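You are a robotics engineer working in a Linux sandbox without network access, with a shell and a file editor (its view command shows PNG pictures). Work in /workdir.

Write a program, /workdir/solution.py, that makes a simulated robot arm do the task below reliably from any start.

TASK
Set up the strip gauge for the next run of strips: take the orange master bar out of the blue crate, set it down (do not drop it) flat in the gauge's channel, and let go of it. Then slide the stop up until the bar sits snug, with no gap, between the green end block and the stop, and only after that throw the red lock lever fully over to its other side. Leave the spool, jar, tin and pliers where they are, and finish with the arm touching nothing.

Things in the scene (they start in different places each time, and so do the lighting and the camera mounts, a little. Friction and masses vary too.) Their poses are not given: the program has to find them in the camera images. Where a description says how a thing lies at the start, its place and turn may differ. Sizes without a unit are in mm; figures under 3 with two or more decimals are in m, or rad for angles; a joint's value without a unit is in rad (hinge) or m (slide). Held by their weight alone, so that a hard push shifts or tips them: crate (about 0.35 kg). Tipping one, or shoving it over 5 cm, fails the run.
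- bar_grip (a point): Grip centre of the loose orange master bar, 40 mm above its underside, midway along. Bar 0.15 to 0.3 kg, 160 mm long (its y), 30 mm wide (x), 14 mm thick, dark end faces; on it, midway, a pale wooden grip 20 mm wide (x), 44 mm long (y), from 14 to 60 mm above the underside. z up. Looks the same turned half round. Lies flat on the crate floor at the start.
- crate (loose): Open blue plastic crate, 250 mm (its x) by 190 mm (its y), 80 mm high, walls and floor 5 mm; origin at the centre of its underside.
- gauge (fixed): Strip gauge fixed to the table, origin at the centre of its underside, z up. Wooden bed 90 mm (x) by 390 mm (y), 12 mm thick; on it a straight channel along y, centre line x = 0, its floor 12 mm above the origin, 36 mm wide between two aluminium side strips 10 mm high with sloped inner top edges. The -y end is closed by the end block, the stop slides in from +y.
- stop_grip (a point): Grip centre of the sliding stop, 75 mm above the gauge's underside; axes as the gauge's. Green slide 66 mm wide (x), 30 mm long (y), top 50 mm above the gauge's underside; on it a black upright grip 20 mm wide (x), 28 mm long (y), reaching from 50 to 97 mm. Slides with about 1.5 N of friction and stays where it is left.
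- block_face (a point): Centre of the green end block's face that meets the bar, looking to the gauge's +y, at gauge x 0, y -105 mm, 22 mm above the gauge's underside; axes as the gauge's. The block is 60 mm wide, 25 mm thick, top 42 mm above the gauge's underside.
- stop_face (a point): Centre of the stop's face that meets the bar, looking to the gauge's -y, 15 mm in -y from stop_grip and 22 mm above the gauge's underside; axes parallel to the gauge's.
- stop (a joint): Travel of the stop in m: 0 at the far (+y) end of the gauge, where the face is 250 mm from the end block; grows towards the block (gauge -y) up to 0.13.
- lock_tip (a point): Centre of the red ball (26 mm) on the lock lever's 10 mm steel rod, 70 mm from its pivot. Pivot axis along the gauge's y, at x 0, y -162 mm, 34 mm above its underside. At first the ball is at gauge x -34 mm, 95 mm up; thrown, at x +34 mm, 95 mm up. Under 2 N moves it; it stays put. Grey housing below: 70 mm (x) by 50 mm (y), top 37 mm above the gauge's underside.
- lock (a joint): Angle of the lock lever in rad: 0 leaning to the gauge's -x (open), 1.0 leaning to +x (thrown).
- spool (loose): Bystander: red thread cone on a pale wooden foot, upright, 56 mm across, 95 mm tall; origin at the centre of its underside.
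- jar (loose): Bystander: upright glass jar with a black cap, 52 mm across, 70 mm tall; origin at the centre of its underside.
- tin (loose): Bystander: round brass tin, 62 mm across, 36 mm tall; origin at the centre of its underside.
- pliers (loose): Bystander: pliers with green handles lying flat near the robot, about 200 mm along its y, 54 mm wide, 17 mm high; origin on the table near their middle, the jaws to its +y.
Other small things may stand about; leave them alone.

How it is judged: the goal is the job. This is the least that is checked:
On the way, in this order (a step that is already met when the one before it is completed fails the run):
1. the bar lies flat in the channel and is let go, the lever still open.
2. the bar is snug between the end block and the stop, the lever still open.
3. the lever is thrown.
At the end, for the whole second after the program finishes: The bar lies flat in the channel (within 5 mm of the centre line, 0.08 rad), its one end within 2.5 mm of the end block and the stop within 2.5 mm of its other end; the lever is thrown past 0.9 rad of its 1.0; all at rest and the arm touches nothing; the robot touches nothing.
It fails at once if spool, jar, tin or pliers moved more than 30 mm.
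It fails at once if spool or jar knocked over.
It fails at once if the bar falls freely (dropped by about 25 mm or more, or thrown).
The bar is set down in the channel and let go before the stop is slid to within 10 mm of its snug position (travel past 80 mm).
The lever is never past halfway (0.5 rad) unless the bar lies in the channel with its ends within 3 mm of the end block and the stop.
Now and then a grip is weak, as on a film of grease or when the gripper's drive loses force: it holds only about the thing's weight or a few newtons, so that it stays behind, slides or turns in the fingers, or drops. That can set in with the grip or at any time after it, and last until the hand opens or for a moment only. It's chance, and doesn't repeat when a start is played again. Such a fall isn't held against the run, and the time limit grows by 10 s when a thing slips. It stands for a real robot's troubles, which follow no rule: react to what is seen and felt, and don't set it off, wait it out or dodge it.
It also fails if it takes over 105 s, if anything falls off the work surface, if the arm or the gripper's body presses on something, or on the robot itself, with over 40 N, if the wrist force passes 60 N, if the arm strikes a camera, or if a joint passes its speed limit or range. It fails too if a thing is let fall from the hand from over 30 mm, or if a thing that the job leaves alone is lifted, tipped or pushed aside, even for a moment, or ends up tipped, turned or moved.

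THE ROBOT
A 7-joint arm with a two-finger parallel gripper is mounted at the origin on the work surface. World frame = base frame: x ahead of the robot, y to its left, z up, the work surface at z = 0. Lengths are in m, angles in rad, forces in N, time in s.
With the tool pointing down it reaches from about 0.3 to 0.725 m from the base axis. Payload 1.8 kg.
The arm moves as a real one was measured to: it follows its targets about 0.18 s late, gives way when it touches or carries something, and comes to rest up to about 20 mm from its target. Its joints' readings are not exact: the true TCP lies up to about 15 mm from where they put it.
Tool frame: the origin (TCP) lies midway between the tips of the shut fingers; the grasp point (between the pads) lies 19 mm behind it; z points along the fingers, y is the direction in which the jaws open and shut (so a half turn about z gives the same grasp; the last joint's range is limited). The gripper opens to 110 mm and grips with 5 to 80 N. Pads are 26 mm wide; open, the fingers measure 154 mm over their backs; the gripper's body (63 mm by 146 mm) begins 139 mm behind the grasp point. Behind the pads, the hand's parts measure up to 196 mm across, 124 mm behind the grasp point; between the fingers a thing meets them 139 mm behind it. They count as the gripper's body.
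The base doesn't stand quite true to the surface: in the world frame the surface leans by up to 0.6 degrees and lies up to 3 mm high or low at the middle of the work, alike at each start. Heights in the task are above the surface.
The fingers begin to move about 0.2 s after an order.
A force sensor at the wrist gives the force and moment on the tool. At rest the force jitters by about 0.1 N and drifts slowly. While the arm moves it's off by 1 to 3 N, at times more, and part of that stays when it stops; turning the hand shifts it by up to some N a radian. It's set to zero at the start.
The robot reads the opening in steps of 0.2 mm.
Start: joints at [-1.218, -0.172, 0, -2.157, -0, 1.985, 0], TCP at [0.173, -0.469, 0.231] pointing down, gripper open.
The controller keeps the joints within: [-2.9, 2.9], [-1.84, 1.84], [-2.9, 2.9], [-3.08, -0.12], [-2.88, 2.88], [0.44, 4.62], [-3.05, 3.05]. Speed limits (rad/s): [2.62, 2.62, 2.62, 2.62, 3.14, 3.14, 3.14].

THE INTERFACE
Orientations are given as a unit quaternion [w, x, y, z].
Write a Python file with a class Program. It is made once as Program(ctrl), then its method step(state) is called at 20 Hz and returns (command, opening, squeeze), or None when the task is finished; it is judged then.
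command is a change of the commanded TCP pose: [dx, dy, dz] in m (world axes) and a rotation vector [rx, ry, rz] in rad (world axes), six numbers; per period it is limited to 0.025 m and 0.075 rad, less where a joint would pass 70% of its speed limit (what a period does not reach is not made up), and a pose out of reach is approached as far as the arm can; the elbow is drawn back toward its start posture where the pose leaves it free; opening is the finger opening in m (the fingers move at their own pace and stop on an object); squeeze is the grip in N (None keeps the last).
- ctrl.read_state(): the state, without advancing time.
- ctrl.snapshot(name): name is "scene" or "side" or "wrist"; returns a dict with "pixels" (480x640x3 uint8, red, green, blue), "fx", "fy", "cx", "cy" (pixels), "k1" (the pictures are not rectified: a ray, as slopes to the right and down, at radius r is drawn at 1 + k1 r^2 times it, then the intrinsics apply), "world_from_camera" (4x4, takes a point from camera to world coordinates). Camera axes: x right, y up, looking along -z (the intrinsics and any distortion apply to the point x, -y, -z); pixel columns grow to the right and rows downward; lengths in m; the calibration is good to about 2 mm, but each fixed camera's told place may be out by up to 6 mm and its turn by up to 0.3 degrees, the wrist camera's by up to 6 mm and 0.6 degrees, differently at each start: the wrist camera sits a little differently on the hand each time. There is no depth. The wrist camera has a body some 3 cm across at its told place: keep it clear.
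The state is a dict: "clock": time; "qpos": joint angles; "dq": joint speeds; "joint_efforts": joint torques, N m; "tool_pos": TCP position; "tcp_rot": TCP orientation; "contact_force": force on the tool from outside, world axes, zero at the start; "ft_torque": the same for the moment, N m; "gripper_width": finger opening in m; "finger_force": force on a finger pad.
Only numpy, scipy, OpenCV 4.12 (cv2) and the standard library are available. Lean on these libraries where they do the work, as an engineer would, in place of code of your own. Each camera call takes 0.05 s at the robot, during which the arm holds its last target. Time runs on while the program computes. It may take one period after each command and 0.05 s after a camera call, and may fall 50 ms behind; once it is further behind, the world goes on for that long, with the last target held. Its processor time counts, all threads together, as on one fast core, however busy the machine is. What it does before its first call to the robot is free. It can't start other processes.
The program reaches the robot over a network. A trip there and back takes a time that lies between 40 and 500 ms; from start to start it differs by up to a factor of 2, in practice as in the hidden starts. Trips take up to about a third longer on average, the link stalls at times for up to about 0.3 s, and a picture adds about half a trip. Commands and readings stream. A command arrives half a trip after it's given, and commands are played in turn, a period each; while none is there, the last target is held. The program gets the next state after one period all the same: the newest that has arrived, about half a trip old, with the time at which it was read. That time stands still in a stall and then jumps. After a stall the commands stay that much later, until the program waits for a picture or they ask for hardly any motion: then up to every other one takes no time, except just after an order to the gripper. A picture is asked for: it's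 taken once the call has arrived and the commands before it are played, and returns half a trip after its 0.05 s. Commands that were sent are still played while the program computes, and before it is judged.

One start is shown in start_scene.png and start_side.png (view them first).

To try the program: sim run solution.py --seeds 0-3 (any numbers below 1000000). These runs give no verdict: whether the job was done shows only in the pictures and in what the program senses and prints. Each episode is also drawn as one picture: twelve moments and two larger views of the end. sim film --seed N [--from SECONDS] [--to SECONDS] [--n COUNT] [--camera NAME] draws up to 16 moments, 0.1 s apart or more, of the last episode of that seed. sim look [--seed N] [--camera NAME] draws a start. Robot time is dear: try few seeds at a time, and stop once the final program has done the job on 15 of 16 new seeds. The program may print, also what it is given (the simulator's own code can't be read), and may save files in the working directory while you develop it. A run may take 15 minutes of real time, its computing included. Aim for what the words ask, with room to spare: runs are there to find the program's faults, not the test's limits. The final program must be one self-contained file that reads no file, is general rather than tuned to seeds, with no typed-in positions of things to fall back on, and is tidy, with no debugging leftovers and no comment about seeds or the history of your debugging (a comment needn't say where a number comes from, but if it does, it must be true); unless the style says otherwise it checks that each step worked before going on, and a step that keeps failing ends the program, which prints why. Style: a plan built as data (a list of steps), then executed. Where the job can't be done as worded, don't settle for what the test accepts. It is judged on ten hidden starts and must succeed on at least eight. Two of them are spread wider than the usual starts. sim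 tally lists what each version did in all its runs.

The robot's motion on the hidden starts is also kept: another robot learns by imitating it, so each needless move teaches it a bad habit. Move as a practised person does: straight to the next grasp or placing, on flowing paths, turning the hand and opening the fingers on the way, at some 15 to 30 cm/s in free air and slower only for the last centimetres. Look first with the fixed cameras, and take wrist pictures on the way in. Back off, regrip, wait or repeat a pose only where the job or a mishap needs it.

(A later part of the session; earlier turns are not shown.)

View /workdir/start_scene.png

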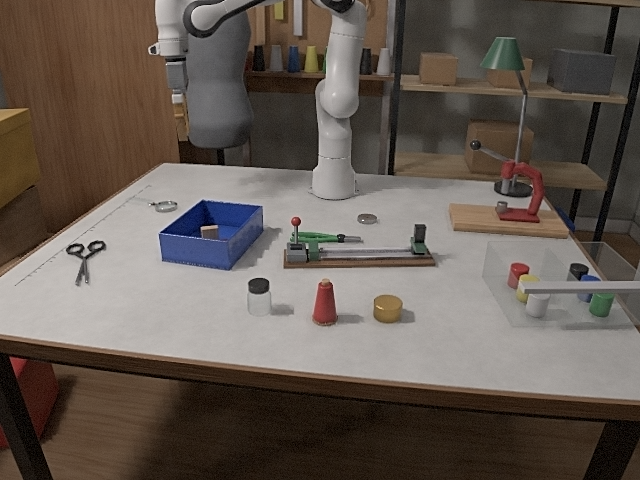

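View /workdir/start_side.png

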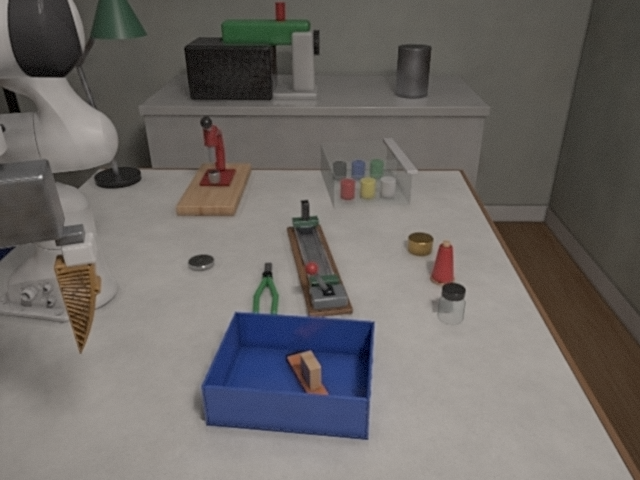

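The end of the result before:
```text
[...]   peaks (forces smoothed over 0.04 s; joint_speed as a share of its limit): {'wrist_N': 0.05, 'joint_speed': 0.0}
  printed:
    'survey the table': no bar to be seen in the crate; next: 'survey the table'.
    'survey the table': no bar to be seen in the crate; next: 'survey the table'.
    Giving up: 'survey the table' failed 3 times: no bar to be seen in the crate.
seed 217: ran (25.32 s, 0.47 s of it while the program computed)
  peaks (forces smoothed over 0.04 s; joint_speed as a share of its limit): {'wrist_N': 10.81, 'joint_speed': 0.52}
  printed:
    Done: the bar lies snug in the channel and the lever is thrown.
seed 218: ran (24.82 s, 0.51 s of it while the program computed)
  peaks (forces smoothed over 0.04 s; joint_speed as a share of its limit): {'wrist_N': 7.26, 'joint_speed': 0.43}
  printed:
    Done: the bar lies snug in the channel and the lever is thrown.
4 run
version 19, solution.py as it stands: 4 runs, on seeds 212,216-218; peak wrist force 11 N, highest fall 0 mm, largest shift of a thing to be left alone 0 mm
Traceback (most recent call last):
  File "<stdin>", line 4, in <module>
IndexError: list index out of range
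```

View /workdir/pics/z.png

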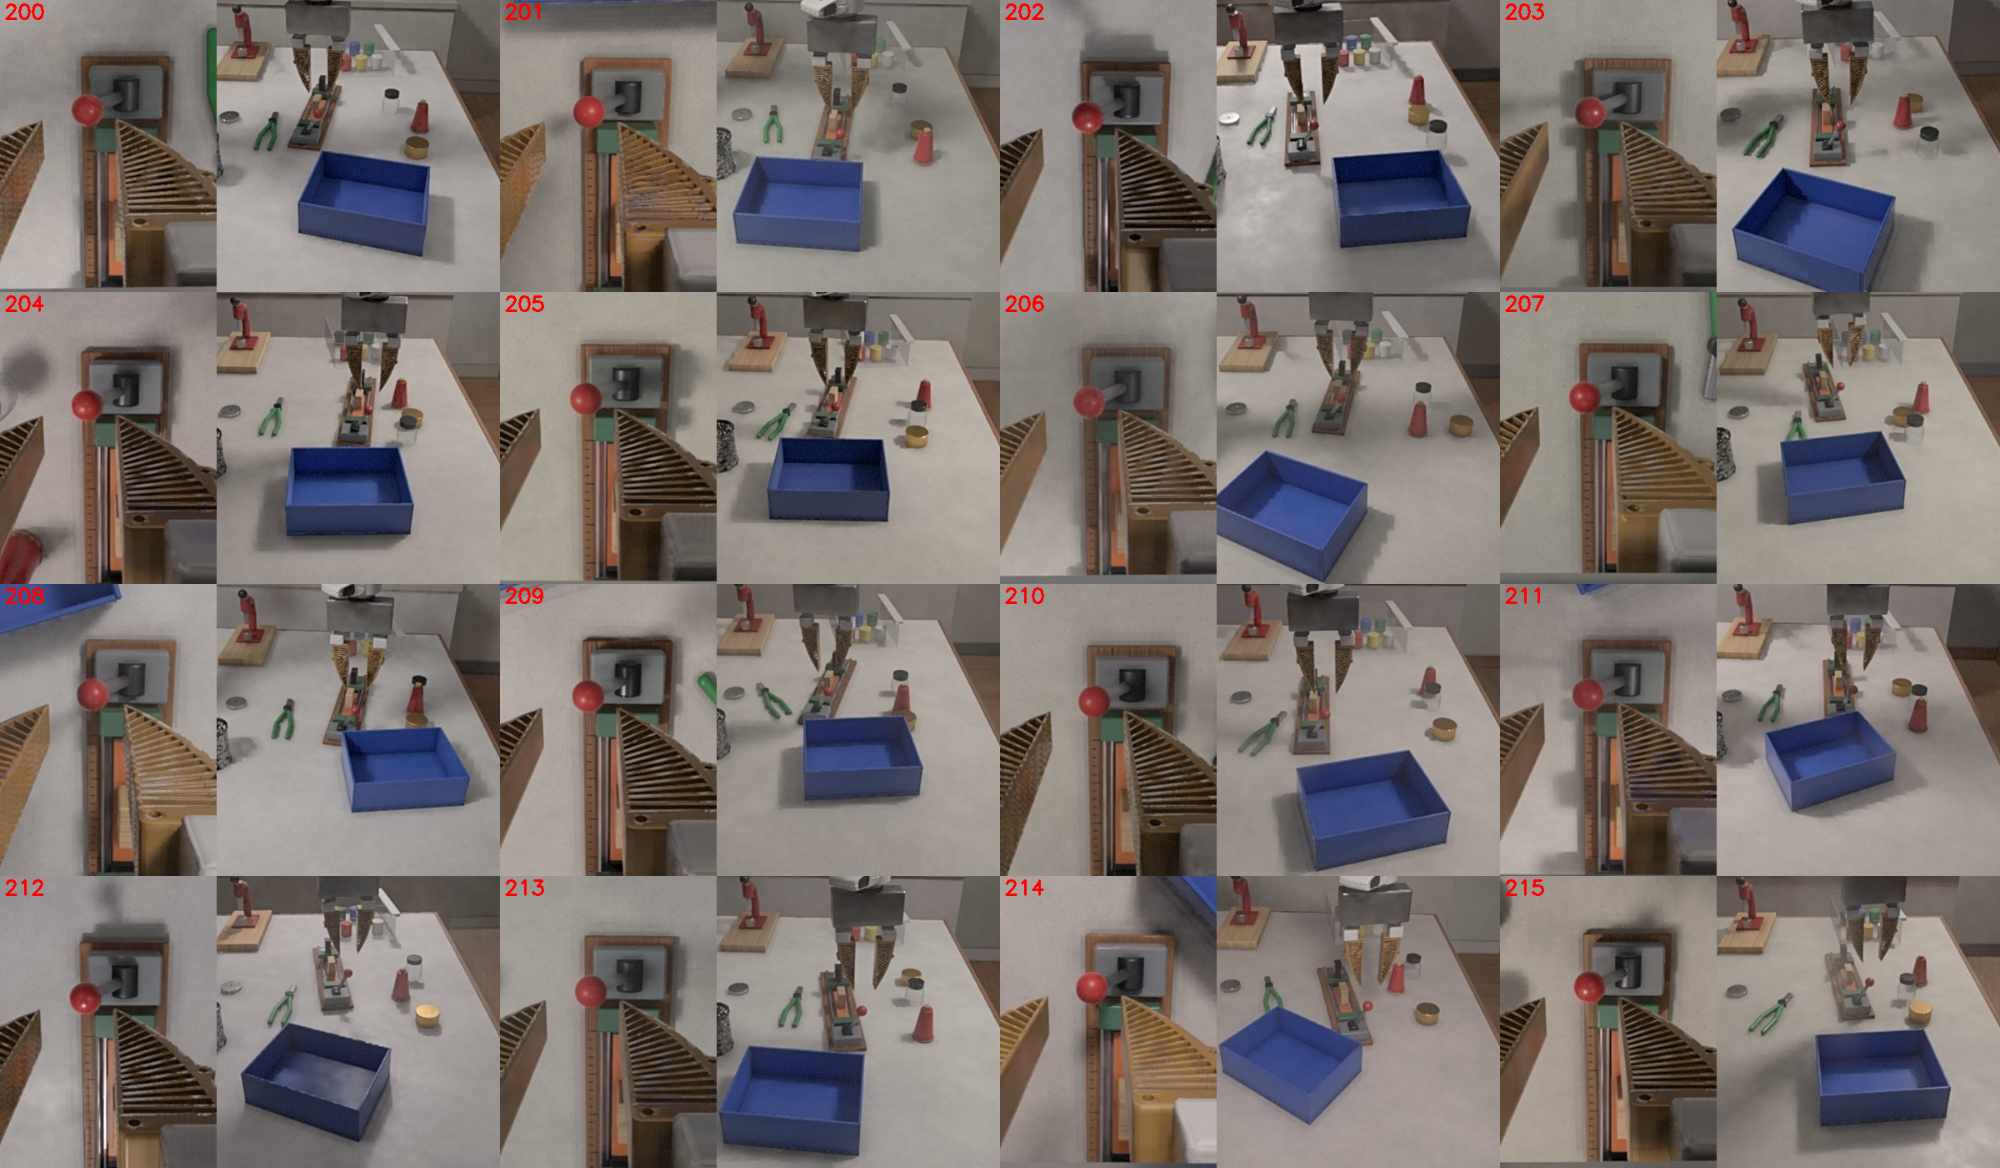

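```bash
cd /workdir; sim look --seed 216 --camera side; sim look --seed 216 --camera scene; grep -n "def " dev/p1_vision.py; ls pics | tail -20
```

```bash
cd /workdir; cat solution.py
```

```text
picture: /workdir/pics/look_33.png
picture: /workdir/pics/look_34.png
20:    def __init__(self, why, resume=None):
27:def pose(x=0.0, y=0.0, z=0.0, yaw=0.0):
32:def twist(p):
40:def apply(T, points):
44:def yaw_of(T):
48:def lean_of(axis):
54:def wrap(angle, period=2 * np.pi):
58:def grid(xs, ys, zs):
98:def ball_at(lock):
103:def fingers(opening, length=0.040, back=0.0178):
116:def sample(image, pixels):
122:def fill(image, pixels, value=1, grow=0):
128:def blobs(mask, least, most=np.inf):
140:    def __init__(self, shot, correction=np.eye(4)):
155:    def project(self, points):
161:    def on_plane(self, pixels, z):
168:    def mask(self, colour):
176:    def hide(self, solid):
180:    def ball(self, T, centre):
187:def outline(view, T, parts):
208:def edge_score(view, pixels, normals, tints, gap):
215:def fit(view, T, parts, spread, reach, turns=(0.0,)):
235:    def solve(goal, weight, tolerance):
236:        def residual(x):
261:def polish(cost, start, step):
268:def find_crate(view):
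277:    def residual(p):
286:def find_bar_in_crate(view, crate):
296:    def draw(T, corner):
305:    def cost(p):
312:    def best_place(yaw):
324:def bar_guesses(view, floor):
340:def find_moved_bar(before, now):
347:def shows_bare_table(view, points):
356:def find_bare_spots(views):
367:def find_gauge(views):
375:    def at_ball(p):
378:    def costs(candidates):
393:def find_lock(view, gauge):
403:def mount_correction(shot, mount, opening):
look_33.png
look_34.png
look_4.png
look_5.png
look_6.png
look_7.png
look_8.png
look_9.png
m_scene.png
m_side.png
m_wrist.png
p.png
part_0_15.png
part_1_22.png
part_2_212.png
part_3_212.png
w.png
w4.png
w7.png
z.png
```

```text
"""Strip gauge set-up: master bar into the channel, stop snug, lock lever thrown.

The fixed cameras give a first idea of where things lie. Wrist pictures, taken on the way in,
place them relative to the hand. The job itself is the list PLAN at the end of the file.
Poses are 4x4 matrices, lengths are in m.
"""
from collections import deque, namedtuple

import cv2
import numpy as np
from scipy.optimize import least_squares, minimize
from scipy.spatial.transform import Rotation

cv2.setNumThreads(1)


class Mishap(Exception):
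    """A step did not work; `resume` names the step of the plan that puts it right."""

    def __init__(self, why, resume=None):
        super().__init__(why)
        self.resume = resume


# ---------------------------------------------------------------- geometry

def pose(x=0.0, y=0.0, z=0.0, yaw=0.0):
    c, s = np.cos(yaw), np.sin(yaw)
    return np.array([[c, -s, 0, x], [s, c, 0, y], [0, 0, 1, z], [0, 0, 0, 1.0]])


def twist(p):
    """The pose with translation p[:3] and rotation vector p[3:]."""
    T = np.eye(4)
    T[:3, :3] = cv2.Rodrigues(np.asarray(p[3:], float))[0]
    T[:3, 3] = p[:3]
    return T


def apply(T, points):
    return np.asarray(points, float) @ T[:3, :3].T + T[:3, 3]


def yaw_of(T):
    return np.arctan2(T[1, 0], T[0, 0])


def lean_of(axis):
    """The rotation vector that tips the vertical to this axis."""
    sine = np.cross((0, 0, 1), axis)
    return sine / np.sinc(np.arccos(np.clip(axis[2], -1, 1)) / np.pi)


def wrap(angle, period=2 * np.pi):
    return (angle + period / 2) % period - period / 2


def grid(xs, ys, zs):
    return np.array([(x, y, z) for x in xs for y in ys for z in zs], float)


inv = np.linalg.inv

# ---------------------------------------------------------------- the things

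# A convex part, the mix of red, green and blue that is higher inside its outline than outside,
# and a solid that hides some of that outline.
Part = namedtuple("Part", "points tint behind", defaults=[None])
WARM, GREEN, RED, BLUE = (1, 0, -1), (-2, 2, 0), (1, -1, 0), (-1, 0, 1)
PALE, DARK, DARK_WARM = (0, 1, 0), (0, -1, 0), (0.6, -0.3, -1.3)

CRATE_INSIDE = np.array([0.120, 0.090])
CRATE_FLOOR, CRATE_RIM = 0.005, 0.080
CRATE = Part(grid((-0.125, 0.125), (-0.095, 0.095), (0, CRATE_RIM)), BLUE)

BAR_HALF = 0.080
BAR_BODY = grid((-0.015, 0.015), (-BAR_HALF, BAR_HALF), (0, 0.014))
BAR_GRIP = grid((-0.010, 0.010), (-0.022, 0.022), (0.014, 0.060))
BAR_ORANGE = Part(grid((-0.015, 0.015), (-0.0725, 0.0725), (0, 0.014)), WARM, BAR_GRIP)
BAR = [BAR_ORANGE, Part(BAR_GRIP[1::2], PALE)]
BAR_ON_SIDE = [BAR_ORANGE, Part(BAR_GRIP, WARM, BAR_BODY)]
TOPPLED = twist((-0.007, 0, 0.015, 0, np.pi / 2, 0))    # on its side, the grip toward +x

CHANNEL_FLOOR, BLOCK_FACE = 0.012, -0.105
BED = Part(grid((-0.045, 0.045), (-0.195, 0.195), (0, 0.012)), WARM)
BLOCK = Part(grid((-0.030, 0.030), (-0.130, BLOCK_FACE), (0.012, 0.042)), GREEN)

# The stop's own frame lies on the gauge's underside, below the middle of its grip.
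STOP_FAR, STOP_HALF = 0.160, 0.015
STOP_SNUG = BLOCK_FACE + 2 * BAR_HALF + STOP_HALF
STOP_GRIP = grid((-0.010, 0.010), (-0.014, 0.014), (0.050, 0.097))
SLIDE = Part(grid((-0.033, 0.033), (-STOP_HALF, STOP_HALF), (0.036, 0.050)), GREEN, STOP_GRIP)
STOP = [SLIDE, Part(STOP_GRIP, DARK)]

LEVER_PIVOT, LEVER_LENGTH, BALL_RADIUS = np.array([0, -0.162, 0.034]), 0.070, 0.013


def ball_at(lock):
    """Centre of the lever's ball in the gauge's frame, for a lock angle from 0 to 1."""
    return LEVER_PIVOT + LEVER_LENGTH * np.array([np.sin(lock - 0.5), 0, np.cos(lock - 0.5)])


def fingers(opening, length=0.040, back=0.0178):
    """The two fingers as wedges in the tool frame, `back` thick at `length` from their tips."""
    profile = [(0.0003, 0), (0.0018, 0), (0.0003, -length), (back, -length)]
    return [np.array([(x, side * (opening / 2 + y), z) for x in (-0.0127, 0.0127) for y, z in profile])
            for side in (-1, 1)]

# ---------------------------------------------------------------- pictures

# Hue from, hue to (degrees) and least saturation.
COLOURS = {"blue": (200, 260, 0.16), "red": (335, 9, 0.27), "green": (105, 180, 0.08),
           "wood": (9, 40, 0.12), "orange": (355, 26, 0.30)}


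def sample(image, pixels):
    pixels = np.asarray(pixels, np.float32)
    return cv2.remap(image, pixels[..., 0], pixels[..., 1], cv2.INTER_LINEAR,
                     borderMode=cv2.BORDER_REPLICATE)


def fill(image, pixels, value=1, grow=0):
    pixels = (pixels[:, None] + grow * np.array([(1, 1), (1, -1), (-1, 1), (-1, -1)])).reshape(-1, 2)
    hull = cv2.convexHull(np.round(np.clip(pixels, -2000, 2000) * 16).astype(np.int32))
    cv2.fillConvexPoly(image, hull, value, shift=4)


def blobs(mask, least, most=np.inf):
    """The pixels of each connected patch with an area in the range, largest first."""
    _, labels, stats, _ = cv2.connectedComponentsWithStats(mask)
    for i in 1 + np.argsort(-stats[1:, cv2.CC_STAT_AREA]):
        x, y, w, h, area = stats[i]
        if least <= area <= most:
            yield np.argwhere(labels[y:y + h, x:x + w] == i)[:, ::-1] + (x, y)


class View:
    """A picture, balanced so that the grey table is white, and the camera that took it."""

    def __init__(self, shot, correction=np.eye(4)):
        self.K = np.array([[shot["fx"], 0, shot["cx"]], [0, shot["fy"], shot["cy"]], [0, 0, 1]])
        self.k1 = shot["k1"]
        self.pose = np.array(shot["world_from_camera"]) @ correction
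        self.from_world = inv(self.pose)
        self.eye = self.pose[:3, 3]
        rgb = cv2.GaussianBlur(np.asarray(shot["pixels"], np.float32), (0, 0), 0.8)
        few = rgb[::8, ::8].reshape(-1, 3)
        grey = few[np.ptp(few, axis=1) <= 0.2 * few.mean(1)]
        grey = grey if len(grey) > 50 else few
        white = np.median(grey[grey.mean(1) >= np.median(grey.mean(1))], axis=0)
        self.rgb = cv2.transform(rgb, np.diag(1 / np.maximum(white, 1)))
        self.hsv = None
        self.hidden = np.zeros(rgb.shape[:2], np.uint8)

    def project(self, points):
        c = apply(self.from_world, points)
        slope = c[..., :2] * (1, -1) / np.maximum(-c[..., 2:], 1e-3)
        r2 = np.minimum((slope ** 2).sum(-1, keepdims=True), 1.5)
        return slope * (1 + self.k1 * r2) * np.diag(self.K)[:2] + self.K[:2, 2]

    def on_plane(self, pixels, z):
        """Where the pixels' rays meet the level plane at height z."""
        pixels = np.asarray(pixels, float).reshape(-1, 1, 2)
        slope = cv2.undistortPoints(pixels, self.K, np.array([self.k1, 0, 0, 0]))[:, 0]
        rays = np.c_[slope * (1, -1), -np.ones(len(slope))] @ self.pose[:3, :3].T
        return self.eye + rays * (z - self.eye[2]) / rays[:, 2:]

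    def mask(self, colour):
        if self.hsv is None:
            self.hsv = cv2.split(cv2.cvtColor(self.rgb, cv2.COLOR_RGB2HSV))
        (hue, saturation, value), (first, last, least) = self.hsv, COLOURS[colour]
        join = np.logical_and if first < last else np.logical_or
        found = join(hue > first, hue < last) & (saturation > least) & (value > 0.08)
        return (found & (self.hidden == 0)).astype(np.uint8)

    def hide(self, solid):
        """Leave out the part of the picture that this convex solid covers."""
        fill(self.hidden, self.project(solid), grow=4)

    def ball(self, T, centre):
        """The lever's ball, as the disc that faces this camera, in the frame T."""
        axes = np.linalg.svd([apply(inv(T), self.eye) - centre])[2][1:]
        turn = np.linspace(0, 2 * np.pi, 16, endpoint=False)
        return Part(centre + BALL_RADIUS * np.c_[np.cos(turn), np.sin(turn)] @ axes, RED)


def outline(view, T, parts):
    """Visible points on the parts' outlines, with their outward normals and tints."""
    found = []
    height, width = view.hidden.shape
    for part in parts:
        hidden = view.hidden.copy()
        if part.behind is not None:
            fill(hidden, view.project(apply(T, part.behind)), grow=3)
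        pixels = view.project(apply(T, part.points))
        hull = cv2.convexHull(pixels.astype(np.float32), returnPoints=False)[:, 0]
        for a, b in zip(hull, np.roll(hull, -1)):
            along = pixels[b] - pixels[a]
            length = np.linalg.norm(along) + 1e-9
            n = int(min(length / 5 + 0.2, 40))
            points = part.points[a] + (np.arange(n)[:, None] + 0.5) / max(n, 1) * (part.points[b] - part.points[a])
            for point, (u, v) in zip(points, np.round(view.project(apply(T, points))).astype(int)):
                if 3 < u < width - 4 and 3 < v < height - 4 and not hidden[v, u]:
                    found.append((*point, along[1] / length, -along[0] / length, *part.tint))
    return np.split(np.reshape(found, (-1, 8)), [3, 5], axis=1)


def edge_score(view, pixels, normals, tints, gap):
    """How well each row of outline pixels lies on steps of the right tint, from -1 to 1."""
    step = sample(view.rgb, pixels - gap * normals) - sample(view.rgb, pixels + gap * normals)
    step = np.einsum("spc,pc->sp", step, tints.astype(np.float32))
    return (step / (np.abs(step) + 0.15)).mean(1)


def fit(view, T, parts, spread, reach, turns=(0.0,)):
    """Refine the pose T so that the parts' outlines lie on colour edges of the picture.

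    spread: how far T may be out, along and about its own axes. reach: how far to search, in
    pixels. turns: yaws to try. Returns the pose and the share of the visible outline found.
    """
    points, normals, tints = outline(view, T, parts)
    if len(points) < 12:
        return T, 0.0

    steps = np.arange(-reach, reach + 1, 3, dtype=np.float32)
    shifts = np.stack(np.meshgrid(steps, steps), -1).reshape(-1, 1, 2)
    few = slice(None, None, 1 + len(points) // 70)
    best = -np.inf
    for turn in turns:
        at = view.project(apply(T @ pose(yaw=turn), points[few])) + shifts
        score = edge_score(view, at, normals[few], tints[few], 3)
        if score.max() > best:
            best, shift, p = score.max(), shifts[score.argmax()], np.array([0, 0, 0, 0, 0, turn])

    def solve(goal, weight, tolerance):
        def residual(x):
            miss = ((view.project(apply(T @ twist(p + x * spread), points)) - goal) * normals).sum(1)
            return np.r_[weight * miss / (1 + (miss / tolerance) ** 2) ** 0.35, 2 * (p / spread + x)]
        return p + spread * least_squares(residual, np.zeros(6), xtol=1e-3, ftol=1e-3, max_nfev=12).x

    spread = np.array(spread, float)
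    p = solve(view.project(apply(T @ twist(p), points)) + shift, 1.0, np.inf)
    for span in (8, 5, 3):
        points, normals, tints = outline(view, T @ twist(p), parts)
        if len(points) < 12:
            return T, 0.0
        at = view.project(apply(T @ twist(p), points))
        offsets = np.arange(-span - 1, span + 1.1, 0.5)
        profile = sample(view.rgb, at[:, None] + offsets[:, None] * normals[:, None])
        profile = np.einsum("poc,pc->po", profile, tints)
        drop = profile[:, :-4] - profile[:, 4:]
        peak = drop.max(1, keepdims=True)
        near = np.abs(offsets[2:-2] - offsets[2:-2][drop.argmax(1), None]) <= 2
        mass = near * np.maximum(drop - 0.6 * peak, 0) + 1e-9
        offset = mass @ offsets[2:-2] / mass.sum(1)
        weight = np.clip(peak[:, 0] / 0.06, 0, 1)
        p = solve(at + offset[:, None] * normals, weight, span / 3)
    return T @ twist(p), float(np.mean((np.abs(offset) < 1.5) & (weight > 0.5)))


def polish(cost, start, step):
    """Minimise a cost of (x, y, yaw) that has no useful gradient."""
    simplex = start + np.vstack([np.zeros(3), np.diag([step, step, 10 * step])])
    return minimize(cost, start, method="Nelder-Mead",
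                    options={"initial_simplex": simplex, "xatol": 3e-3, "fatol": 5e-3, "maxfev": 90})


def find_crate(view):
    """The crate's pose, from the outline of the largest blue patch."""
    patch = next(blobs(cv2.morphologyEx(view.mask("blue"), cv2.MORPH_OPEN, np.ones((3, 3))), 2000), None)
    if patch is None:
        raise Mishap("no crate in view")
    turn = np.linspace(0, 2 * np.pi, 36, endpoint=False)
    directions = np.array([np.cos(turn), np.sin(turn)])
    extent = (cv2.convexHull(patch.astype(np.int32))[:, 0] @ directions).max(0)

    def residual(p):
        return (view.project(apply(pose(p[0], p[1], 0, p[2]), CRATE.points)) @ directions).max(0) + p[3] - extent

    x, y, _ = view.on_plane(patch.mean(0), CRATE_RIM / 2)[0]
    best = min((least_squares(residual, [x, y, yaw, 1], loss="soft_l1", x_scale=[0.01, 0.01, 0.1, 1], max_nfev=15)
                for yaw in np.arange(4) * np.pi / 4), key=lambda r: r.cost).x
    return pose(best[0], best[1], 0, best[2])


def find_bar_in_crate(view, crate):
    """The bar's pose, from the warm-coloured pixels seen through the crate's opening."""
    window = np.zeros_like(view.hidden)
    fill(window, view.project(apply(crate, grid(*np.outer(CRATE_INSIDE, (-1, 1)), [CRATE_RIM]))))
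    x, y, w, h = cv2.boundingRect(window)
    window, rgb = window[y:y + h, x:x + w] > 0, view.rgb[y:y + h, x:x + w]
    warm = window & (rgb[..., 0] > 1.2 * rgb[..., 2])
    if warm.sum() < 60:
        raise Mishap("no bar to be seen in the crate")

    def draw(T, corner):
        """1 on the bar's top faces, which must be warm; 2 on its sides, which may be any colour."""
        drawn = np.zeros(warm.shape, np.uint8)
        for solid in (BAR_ORANGE.points, BAR_GRIP):
            pixels = view.project(apply(T, solid)) - corner
            fill(drawn, pixels, 2)
            fill(drawn, pixels[1::2], 1)
        return drawn

    def cost(p):
        T = pose(p[0], p[1], CRATE_FLOOR, p[2])
        drawn = draw(T, (x, y))
        wrong = np.count_nonzero(np.where(warm, drawn == 0, window & (drawn == 1)))
        outside = np.abs(apply(inv(crate) @ T, BAR_BODY)[:, :2]) - CRATE_INSIDE
        return wrong / warm.sum() + 10 * max(outside.max() - 0.005, 0)

    def best_place(yaw):
        T = pose(*crate[:2, 3], CRATE_FLOOR, yaw)
        drawn = draw(T, view.project(apply(T, (0, 0, 0.03))) - (w // 2, h // 2))
        match = (cv2.filter2D(np.float32(warm), -1, np.float32(drawn > 0), borderType=cv2.BORDER_CONSTANT)
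                 - cv2.filter2D(np.float32(window & ~warm), -1, np.float32(drawn == 1), borderType=cv2.BORDER_CONSTANT))
        return *view.on_plane(np.add(cv2.minMaxLoc(match)[3], (x, y)), CRATE_FLOOR + 0.03)[0, :2], yaw

    starts = sorted(map(best_place, np.arange(0, np.pi, 0.13)), key=cost)[:3]
    best = min((polish(cost, p, 0.008) for p in starts), key=lambda r: r.fun).x
    return pose(best[0], best[1], CRATE_FLOOR, best[2])


def bar_guesses(view, floor):
    """Poses of the bar, standing and toppled, suggested by the brightest orange patches."""
    warmth = view.rgb[..., 0] - view.rgb[..., 2]
    orange = view.mask("orange")
    if not orange.any():
        return
    bright = np.uint8(orange & (warmth > 0.55 * np.percentile(warmth[orange > 0], 98)))
    for patch in list(blobs(cv2.morphologyEx(bright, cv2.MORPH_CLOSE, np.ones((5, 5))), 300))[:3]:
< truncated lines 332-785 >
...r is not to be seen in a pose that can be gripped")

    def watch_bar(self):
        if self.arm.width < self.grasp.span - 0.008:
            self.bar = at_height(from_path(self.arm.meant(-0.4)) @ self.held, self.bar[2, 3])
            self.disturbed = True
            raise Mishap("the bar slipped from the fingers", "reach for the bar")

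    # ---- choosing poses

    def aim(self, T):
        """The pose to command so that the tool gets to T as the last wrist picture shows it."""
        offset = T[:3, 3] - self.seen_from
        return pose(*-np.cross(self.askew, offset)) @ T

    def over_gauge(self, x, y, z):
        """The tool at this point of the gauge, jaws across the channel, camera toward the lever."""
        return self.aim(self.gauge @ pose(x, y, z, -np.pi / 2) @ DOWN)

    def room(self, tool, opening):
        """How far the fingers stay from the crate's walls where they pass its rim."""
        in_crate, half = inv(self.crate), opening / 2 + 0.022
        corners = apply(in_crate @ tool, grid((-0.013, 0.013), (-half, half), (0, -0.06)))
        beyond = (np.abs(corners[:, :2]) - CRATE_INSIDE).max(1)
        inside = np.all(np.abs(apply(in_crate, self.bar[:3, 3])[:2]) < CRATE_INSIDE)
        return -beyond.max() if inside else beyond.min() - 0.005

    def turning(self, tool, then):
        """What it costs in turning of the hand to get to the tool pose and on to the yaw `then`."""
        yaw = to_path(tool)[5]
        eagerness = 1.1 if self.grasp is None else 3.0
        return eagerness * abs(yaw - self.arm.goal[5]) + abs(then - yaw) + 15 * max(abs(last_joint(tool)) - 2.6, 0)

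    def choose_grasp(self):
        """Across the wooden grip; along it if the bar is toppled or a wall leaves no room for a finger."""
        def above(tool):
            height = HOVER + 0.03 * min(self.disturbed + self.misses, 3)
            return pose(*tool[:2, 3], max(height, tool[2, 3] + 0.09), to_path(tool)[5]) @ DOWN

        if is_toppled(self.bar):
            flat = pose(*apply(self.bar, (0, 0, 0.040)), np.arctan2(self.bar[1, 2], self.bar[0, 2]))
            tools = [flat @ twist((0, 0, -0.005, 0, lean, 0)) @ DOWN for lean in (0.35, 0.25, 0.15, 0)]
            in_reach = [T for T in tools if np.hypot(*apply(T, (0, 0, -TOOL))[:2]) < 0.74]
            tool = next((T for T in in_reach if self.room(T, 0.066) > 0.008), tools[-1])
            return Grasp(tool, 0.044, 0.066, above(tool))

        middle, gauge_yaw = self.bar @ pose(z=GRASP_HEIGHT), to_path(self.over_gauge(0, 0, 0))[5]
        tool = min((middle @ pose(yaw=yaw) @ DOWN for yaw in (np.pi / 2, -np.pi / 2)),
                   key=lambda T: self.turning(T, gauge_yaw))
        # Once the hand is on its way to one kind of grasp, it takes more to change to the other.
        needed = 0.008 if self.grasp is None else 0.002 if self.grasp.span == 0.020 else 0.02
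        if self.room(tool, 0.040) > needed:
            return Grasp(tool, 0.020, 0.040, above(tool))

        tool = min((middle @ pose(yaw=yaw) @ DOWN for yaw in (0, np.pi)),
                   key=lambda T: self.turning(T, gauge_yaw + np.pi / 2))
        away = max((0.003, -0.003), key=lambda x: self.room(tool @ pose(x=x), 0.066))
        # The camera sits toward the tool's +x: keep it on the bar's side of the wall.
        return Grasp(tool @ pose(x=away), 0.044, 0.066, above(tool @ pose(x=-0.05 if away < 0 else 0)))

    def set_down_pose(self):
        """The tool pose that puts the bar, as it is held, on the channel's floor."""
        place = self.gauge @ pose(0, BLOCK_FACE + SET_GAP + BAR_HALF, CHANNEL_FLOOR)
        gauge_yaw = to_path(self.over_gauge(0, 0, 0))[5]
        return min((place @ pose(yaw=yaw) @ inv(self.held) for yaw in (0, np.pi)),
                   key=lambda T: 3 * abs(to_path(T)[5] - gauge_yaw) + self.turning(T, gauge_yaw))

    # ---- moves that several steps share

    def rise_and_go(self, tool, opening=OPEN, clear=HOVER - 0.02):
        """Straight up from between things, then over to the pose, setting the fingers on the way."""
        here = from_path(self.arm.goal)
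        if here[2, 3] < clear:
            yield from self.arm.move((at_height(here, clear), 0.2), stop=False)
        self.arm.leave_contact()
        self.arm.opening = opening
        yield from self.arm.move((tool, FAST))

    def lift_bar(self):
        """Up to travelling height, drawing away from the crate's walls."""
        here = from_path(self.arm.goal)
        inward = self.crate[:2, 3] - here[:2, 3]
        inward *= 0.12 * (np.linalg.norm(inward) < 0.15)
        self.arm.wanted_force = np.array([0, 0, BAR_WEIGHT])
        yield from self.arm.move((at_height(pose(*inward) @ here, HOVER), 0.2), stop=False)
        self.arm.leave_contact()

    def lower_bar(self, tool, retry):
        """Down to the tool pose, and on until the bar is felt to be supported; then let go."""
        arm = self.arm
        yield from arm.move((pose(z=0.035) @ tool, 0.08), (pose(z=0.014) @ tool, 0.07), stop=False)
        arm.expect_contact()
        for depth in (0.008, 0.016, 0.024):
            yield from arm.move((pose(z=-depth) @ tool, SLOW), stop=False)
            if (yield from arm.press((0, 0, -1), 3.0)):
                self.bar = tool @ self.held
                yield from arm.release(self.grasp.opening + 0.006)
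                return
        raise Mishap("the bar found no support", retry)

    # ---- the steps

    def survey(self):
        """Look with all three cameras, without moving."""
        side, scene, wrist = (self.arm.snapshot(camera) for camera in ("side", "scene", "wrist"))
        self.mount = inv(self.arm.tool) @ wrist["world_from_camera"]
        self.correction = mount_correction(wrist, self.mount, self.arm.width)
        self.first_views = {"side": View(side), "scene": View(scene)}
        self.crate = find_crate(self.first_views["side"])
        self.bar = find_bar_in_crate(self.first_views["side"], self.crate)
        self.gauge = find_gauge(list(self.first_views.values()))
        yield from ()

    def reach_for_bar(self):
        """Come above the bar and settle on a grasp; go on only once the wrist camera agrees."""
        for _ in range(3):
            self.grasp = self.choose_grasp()
            yield from self.rise_and_go(self.grasp.lookout, self.grasp.opening)
            view, tool = self.look()
            self.see_crate(view)
            if not (self.see_fallen_bar if self.disturbed else self.see_bar_in_crate)(view):
                self.misses += 1
                self.spot_bar()
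                continue
            grasp = self.choose_grasp()
            change = to_path(grasp.lookout) - to_path(tool)
            if grasp.span == self.grasp.span and np.linalg.norm(change[:2]) < 0.06 and abs(change[5]) < 0.4:
                self.grasp = grasp
                return
        raise Mishap("the bar could not be placed in a wrist picture")

    def grip_bar(self):
        tool = self.aim(self.grasp.tool)
        yield from self.arm.move((tool @ pose(z=-0.09), BRISK), (tool @ pose(z=-0.02), BRISK), (tool, 0.07))
        yield from self.arm.grip(SQUEEZE)

    def check_bar_gripped(self):
        if abs(self.arm.width - self.grasp.span) > 0.006:
            self.disturbed = True
            raise Mishap("the fingers did not close on the bar's grip", "reach for the bar")
        self.held = inv(self.grasp.tool) @ self.bar
        self.arm.watch = self.watch_bar
        if is_toppled(self.bar):
            raise Mishap("the bar lies on its side", "stand the bar up")

    def stand_bar_up(self):
        """Roll a toppled bar past its balance and set it on bare table, where it rocks upright."""
        spots = find_bare_spots(self.first_views.values())
        if not spots:
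            raise Mishap("no bare table to stand the bar up on")
        spot = min(spots, key=lambda T: np.abs(to_path(T @ DOWN) - self.arm.goal) @ (5, 5, 0, 0, 0, 1))
        tool = spot @ twist((0, 0, 0, 0, -0.87, 0)) @ DOWN
        tool = pose(z=self.crate[2, 3] - apply(tool @ self.held, BAR_BODY)[:, 2].min()) @ tool
        yield from self.lift_bar()
        level = from_path(to_path(tool) * (1, 1, 1, 0, 0, 1))
        yield from self.arm.move((at_height(level, HOVER + 0.02), FAST), (at_height(tool, HOVER - 0.02), BRISK),
                                 stop=False)
        yield from self.lower_bar(tool, "stand the bar up")
        self.bar = pose(*self.bar[:3, 3], yaw_of(level))

    def carry_bar(self):
        yield from self.lift_bar()
        there = self.set_down_pose()
        halfway = from_path((self.arm.goal + to_path(there)) / 2)
        yield from self.arm.move((at_height(halfway, HOVER + 0.022), FAST), (at_height(there, HOVER + 0.012), FAST),
                                 (pose(z=0.058) @ there, 0.2))

    def check_bar_and_channel(self):
        view, tool = self.look()
        self.watch_bar()
        bar, found = fit(view, tool @ self.held, BAR, [0.003, 0.003, 0.003, 0.004, 0.004, 0.02], 12)
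        if found < 0.6:
            slid, slid_found = fit(view, tool @ self.held, BAR, [0.01, 0.01, 0.02, 0.2, 0.2, 0.05], 36)
            if slid_found > found + 0.15:
                bar, found = slid, slid_found
        if found > 0.5:
            self.held = inv(tool) @ bar
        for solid in (BAR_BODY, BAR_GRIP):
            view.hide(apply(tool @ self.held, solid))
        self.see_gauge(view, rough=True)

    def set_bar_down(self):
        yield from self.lower_bar(self.aim(self.set_down_pose()), "carry the bar")

    def reach_for_stop(self):
        y = STOP_FAR - 0.012 if self.stop is None else (inv(self.gauge) @ self.stop)[1, 3]
        yield from self.rise_and_go(self.over_gauge(0, y - 0.02, HOVER - 0.005), clear=0.115)

    def check_bar_seated(self):
        view = self.see_gauge_again()
        self.see_bar_in_channel(view)
        self.see_stop(view)

    def grip_stop(self):
        y = (inv(self.gauge) @ self.stop)[1, 3]
        yield from self.arm.move(*((self.over_gauge(0, y, z), speed)
                                   for z, speed in ((0.118, BRISK), (0.078, BRISK), (0.063, 0.08))))
        yield from self.arm.grip(SQUEEZE)

    def check_stop_gripped(self):
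        if abs(self.arm.width - 0.020) > 0.006:
            raise Mishap("the fingers did not close on the stop's grip", "reach for the stop")

    def slide_stop(self):
        arm, ahead = self.arm, -self.gauge[:3, 1]
        last_bit = min((inv(self.gauge) @ self.stop)[1, 3], STOP_SNUG + 0.015)
        arm.wanted_force = 1.5 * ahead
        yield from arm.move((self.over_gauge(0, last_bit, 0.063), 0.11), (self.over_gauge(0, STOP_SNUG, 0.063), SLOW),
                            stop=False)
        self.pushed_home = yield from arm.press(ahead, 5.5, lean=7.0)
        self.bar = self.gauge @ pose(0, BLOCK_FACE + BAR_HALF, CHANNEL_FLOOR)
        yield from arm.release(OPEN)

    def reach_for_lever(self):
        yield from self.rise_and_go(self.over_gauge(0, -0.05, HOVER), clear=0.115)

    def check_snug(self):
        view = self.see_gauge_again()
        middle = self.see_bar_in_channel(view)
        self.see_stop(view)
        gaps = middle - BAR_HALF - BLOCK_FACE, (inv(self.gauge) @ self.stop)[1, 3] - STOP_HALF - middle - BAR_HALF
        # A hard stop that was felt outweighs the picture's own error of a millimetre or two.
        if max(gaps) > 0.003 or sum(gaps) > (0.004 if self.pushed_home else 0.0012):
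            raise Mishap(f"the bar is not snug, gaps {1e3 * gaps[0]:.1f} and {1e3 * gaps[1]:.1f} mm",
                         "reach for the stop")

    def throw_lever(self):
        """Take the ball loosely between the fingers and carry it over its arc with one pad."""
        arm, across, play = self.arm, self.gauge[:3, 0], 0.003
        x, y, z = ball_at(self.lock) - (0, 0, 0.012)
        yield from arm.move((self.over_gauge(x, y, z + 0.05), 0.2), (self.over_gauge(x, y, z), 0.08), stop=False)
        arm.expect_contact()
        for _ in range(4):
            yield from arm.tick()
        arm.opening, arm.squeeze, arm.wanted_force = 2 * (BALL_RADIUS + play), 5.0, 1.0 * across
        arc = [ball_at(lock) + (play, 0, -0.012) for lock in np.linspace(self.lock, 1, 6)[1:]]
        yield from arm.move(*((self.over_gauge(*point), 0.08) for point in arc), stop=False)
        yield from arm.press(across, 4.0, lean=4.5)
        self.lock = 1.0
        yield from arm.release(OPEN)
        yield from self.rise_and_go(self.over_gauge(*ball_at(1)[:2], HOVER + 0.01))

    def check_thrown(self):
        view = self.see_gauge_again()
        lock = find_lock(view, self.gauge)
        if lock is None:
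            raise Mishap("the lever's ball does not show in the wrist picture")
        self.lock = min(lock, 1.0)
        if lock < 0.94:
            raise Mishap(f"the lever stands at {lock:.2f} rad", "throw the lever")


# A step acts, then checks. `then` names the step to follow, if that is not the next one.
Step = namedtuple("Step", "name act check then", defaults=[None, None])

PLAN = [
    Step("survey the table", Job.survey),
    Step("reach for the bar", Job.reach_for_bar),
    Step("grip the bar", Job.grip_bar, Job.check_bar_gripped, then="carry the bar"),
    Step("stand the bar up", Job.stand_bar_up, then="reach for the bar"),
    Step("carry the bar", Job.carry_bar, Job.check_bar_and_channel),
    Step("set the bar down", Job.set_bar_down),
    Step("reach for the stop", Job.reach_for_stop, Job.check_bar_seated),
    Step("grip the stop", Job.grip_stop, Job.check_stop_gripped),
    Step("slide the stop", Job.slide_stop),
    Step("reach for the lever", Job.reach_for_lever, Job.check_snug),
    Step("throw the lever", Job.throw_lever, Job.check_thrown),
]
WITH_BAR_IN_HAND = ("stand the bar up", "carry the bar")
TRIES = 3


def execute(plan, job):
    """Run the steps in turn; after a mishap go to the step that puts it right."""
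    arm, names = job.arm, [step.name for step in plan]
    failures = dict.fromkeys(names, 0)
    index = 0
    while index < len(plan):
        step = plan[index]
        try:
            yield from step.act(job)
            if step.check:
                step.check(job)
            index = names.index(step.then) if step.then else index + 1
        except Mishap as mishap:
            failures[step.name] += 1
            index = names.index(mishap.resume or step.name)
            if names[index] not in WITH_BAR_IN_HAND and arm.opening == 0:
                yield from arm.release(max(OPEN, arm.width + 0.02), stay=False)
            if failures[step.name] >= TRIES:
                print(f"Giving up: '{step.name}' failed {TRIES} times: {mishap}.")
                return
            print(f"'{step.name}': {mishap}; next: '{names[index]}'.")
    print("Done: the bar lies snug in the channel and the lever is thrown.")


class Program:
    def __init__(self, ctrl):
        self.commands = execute(PLAN, Job(ctrl))

    def step(self, state):
        return next(self.commands, None)
```

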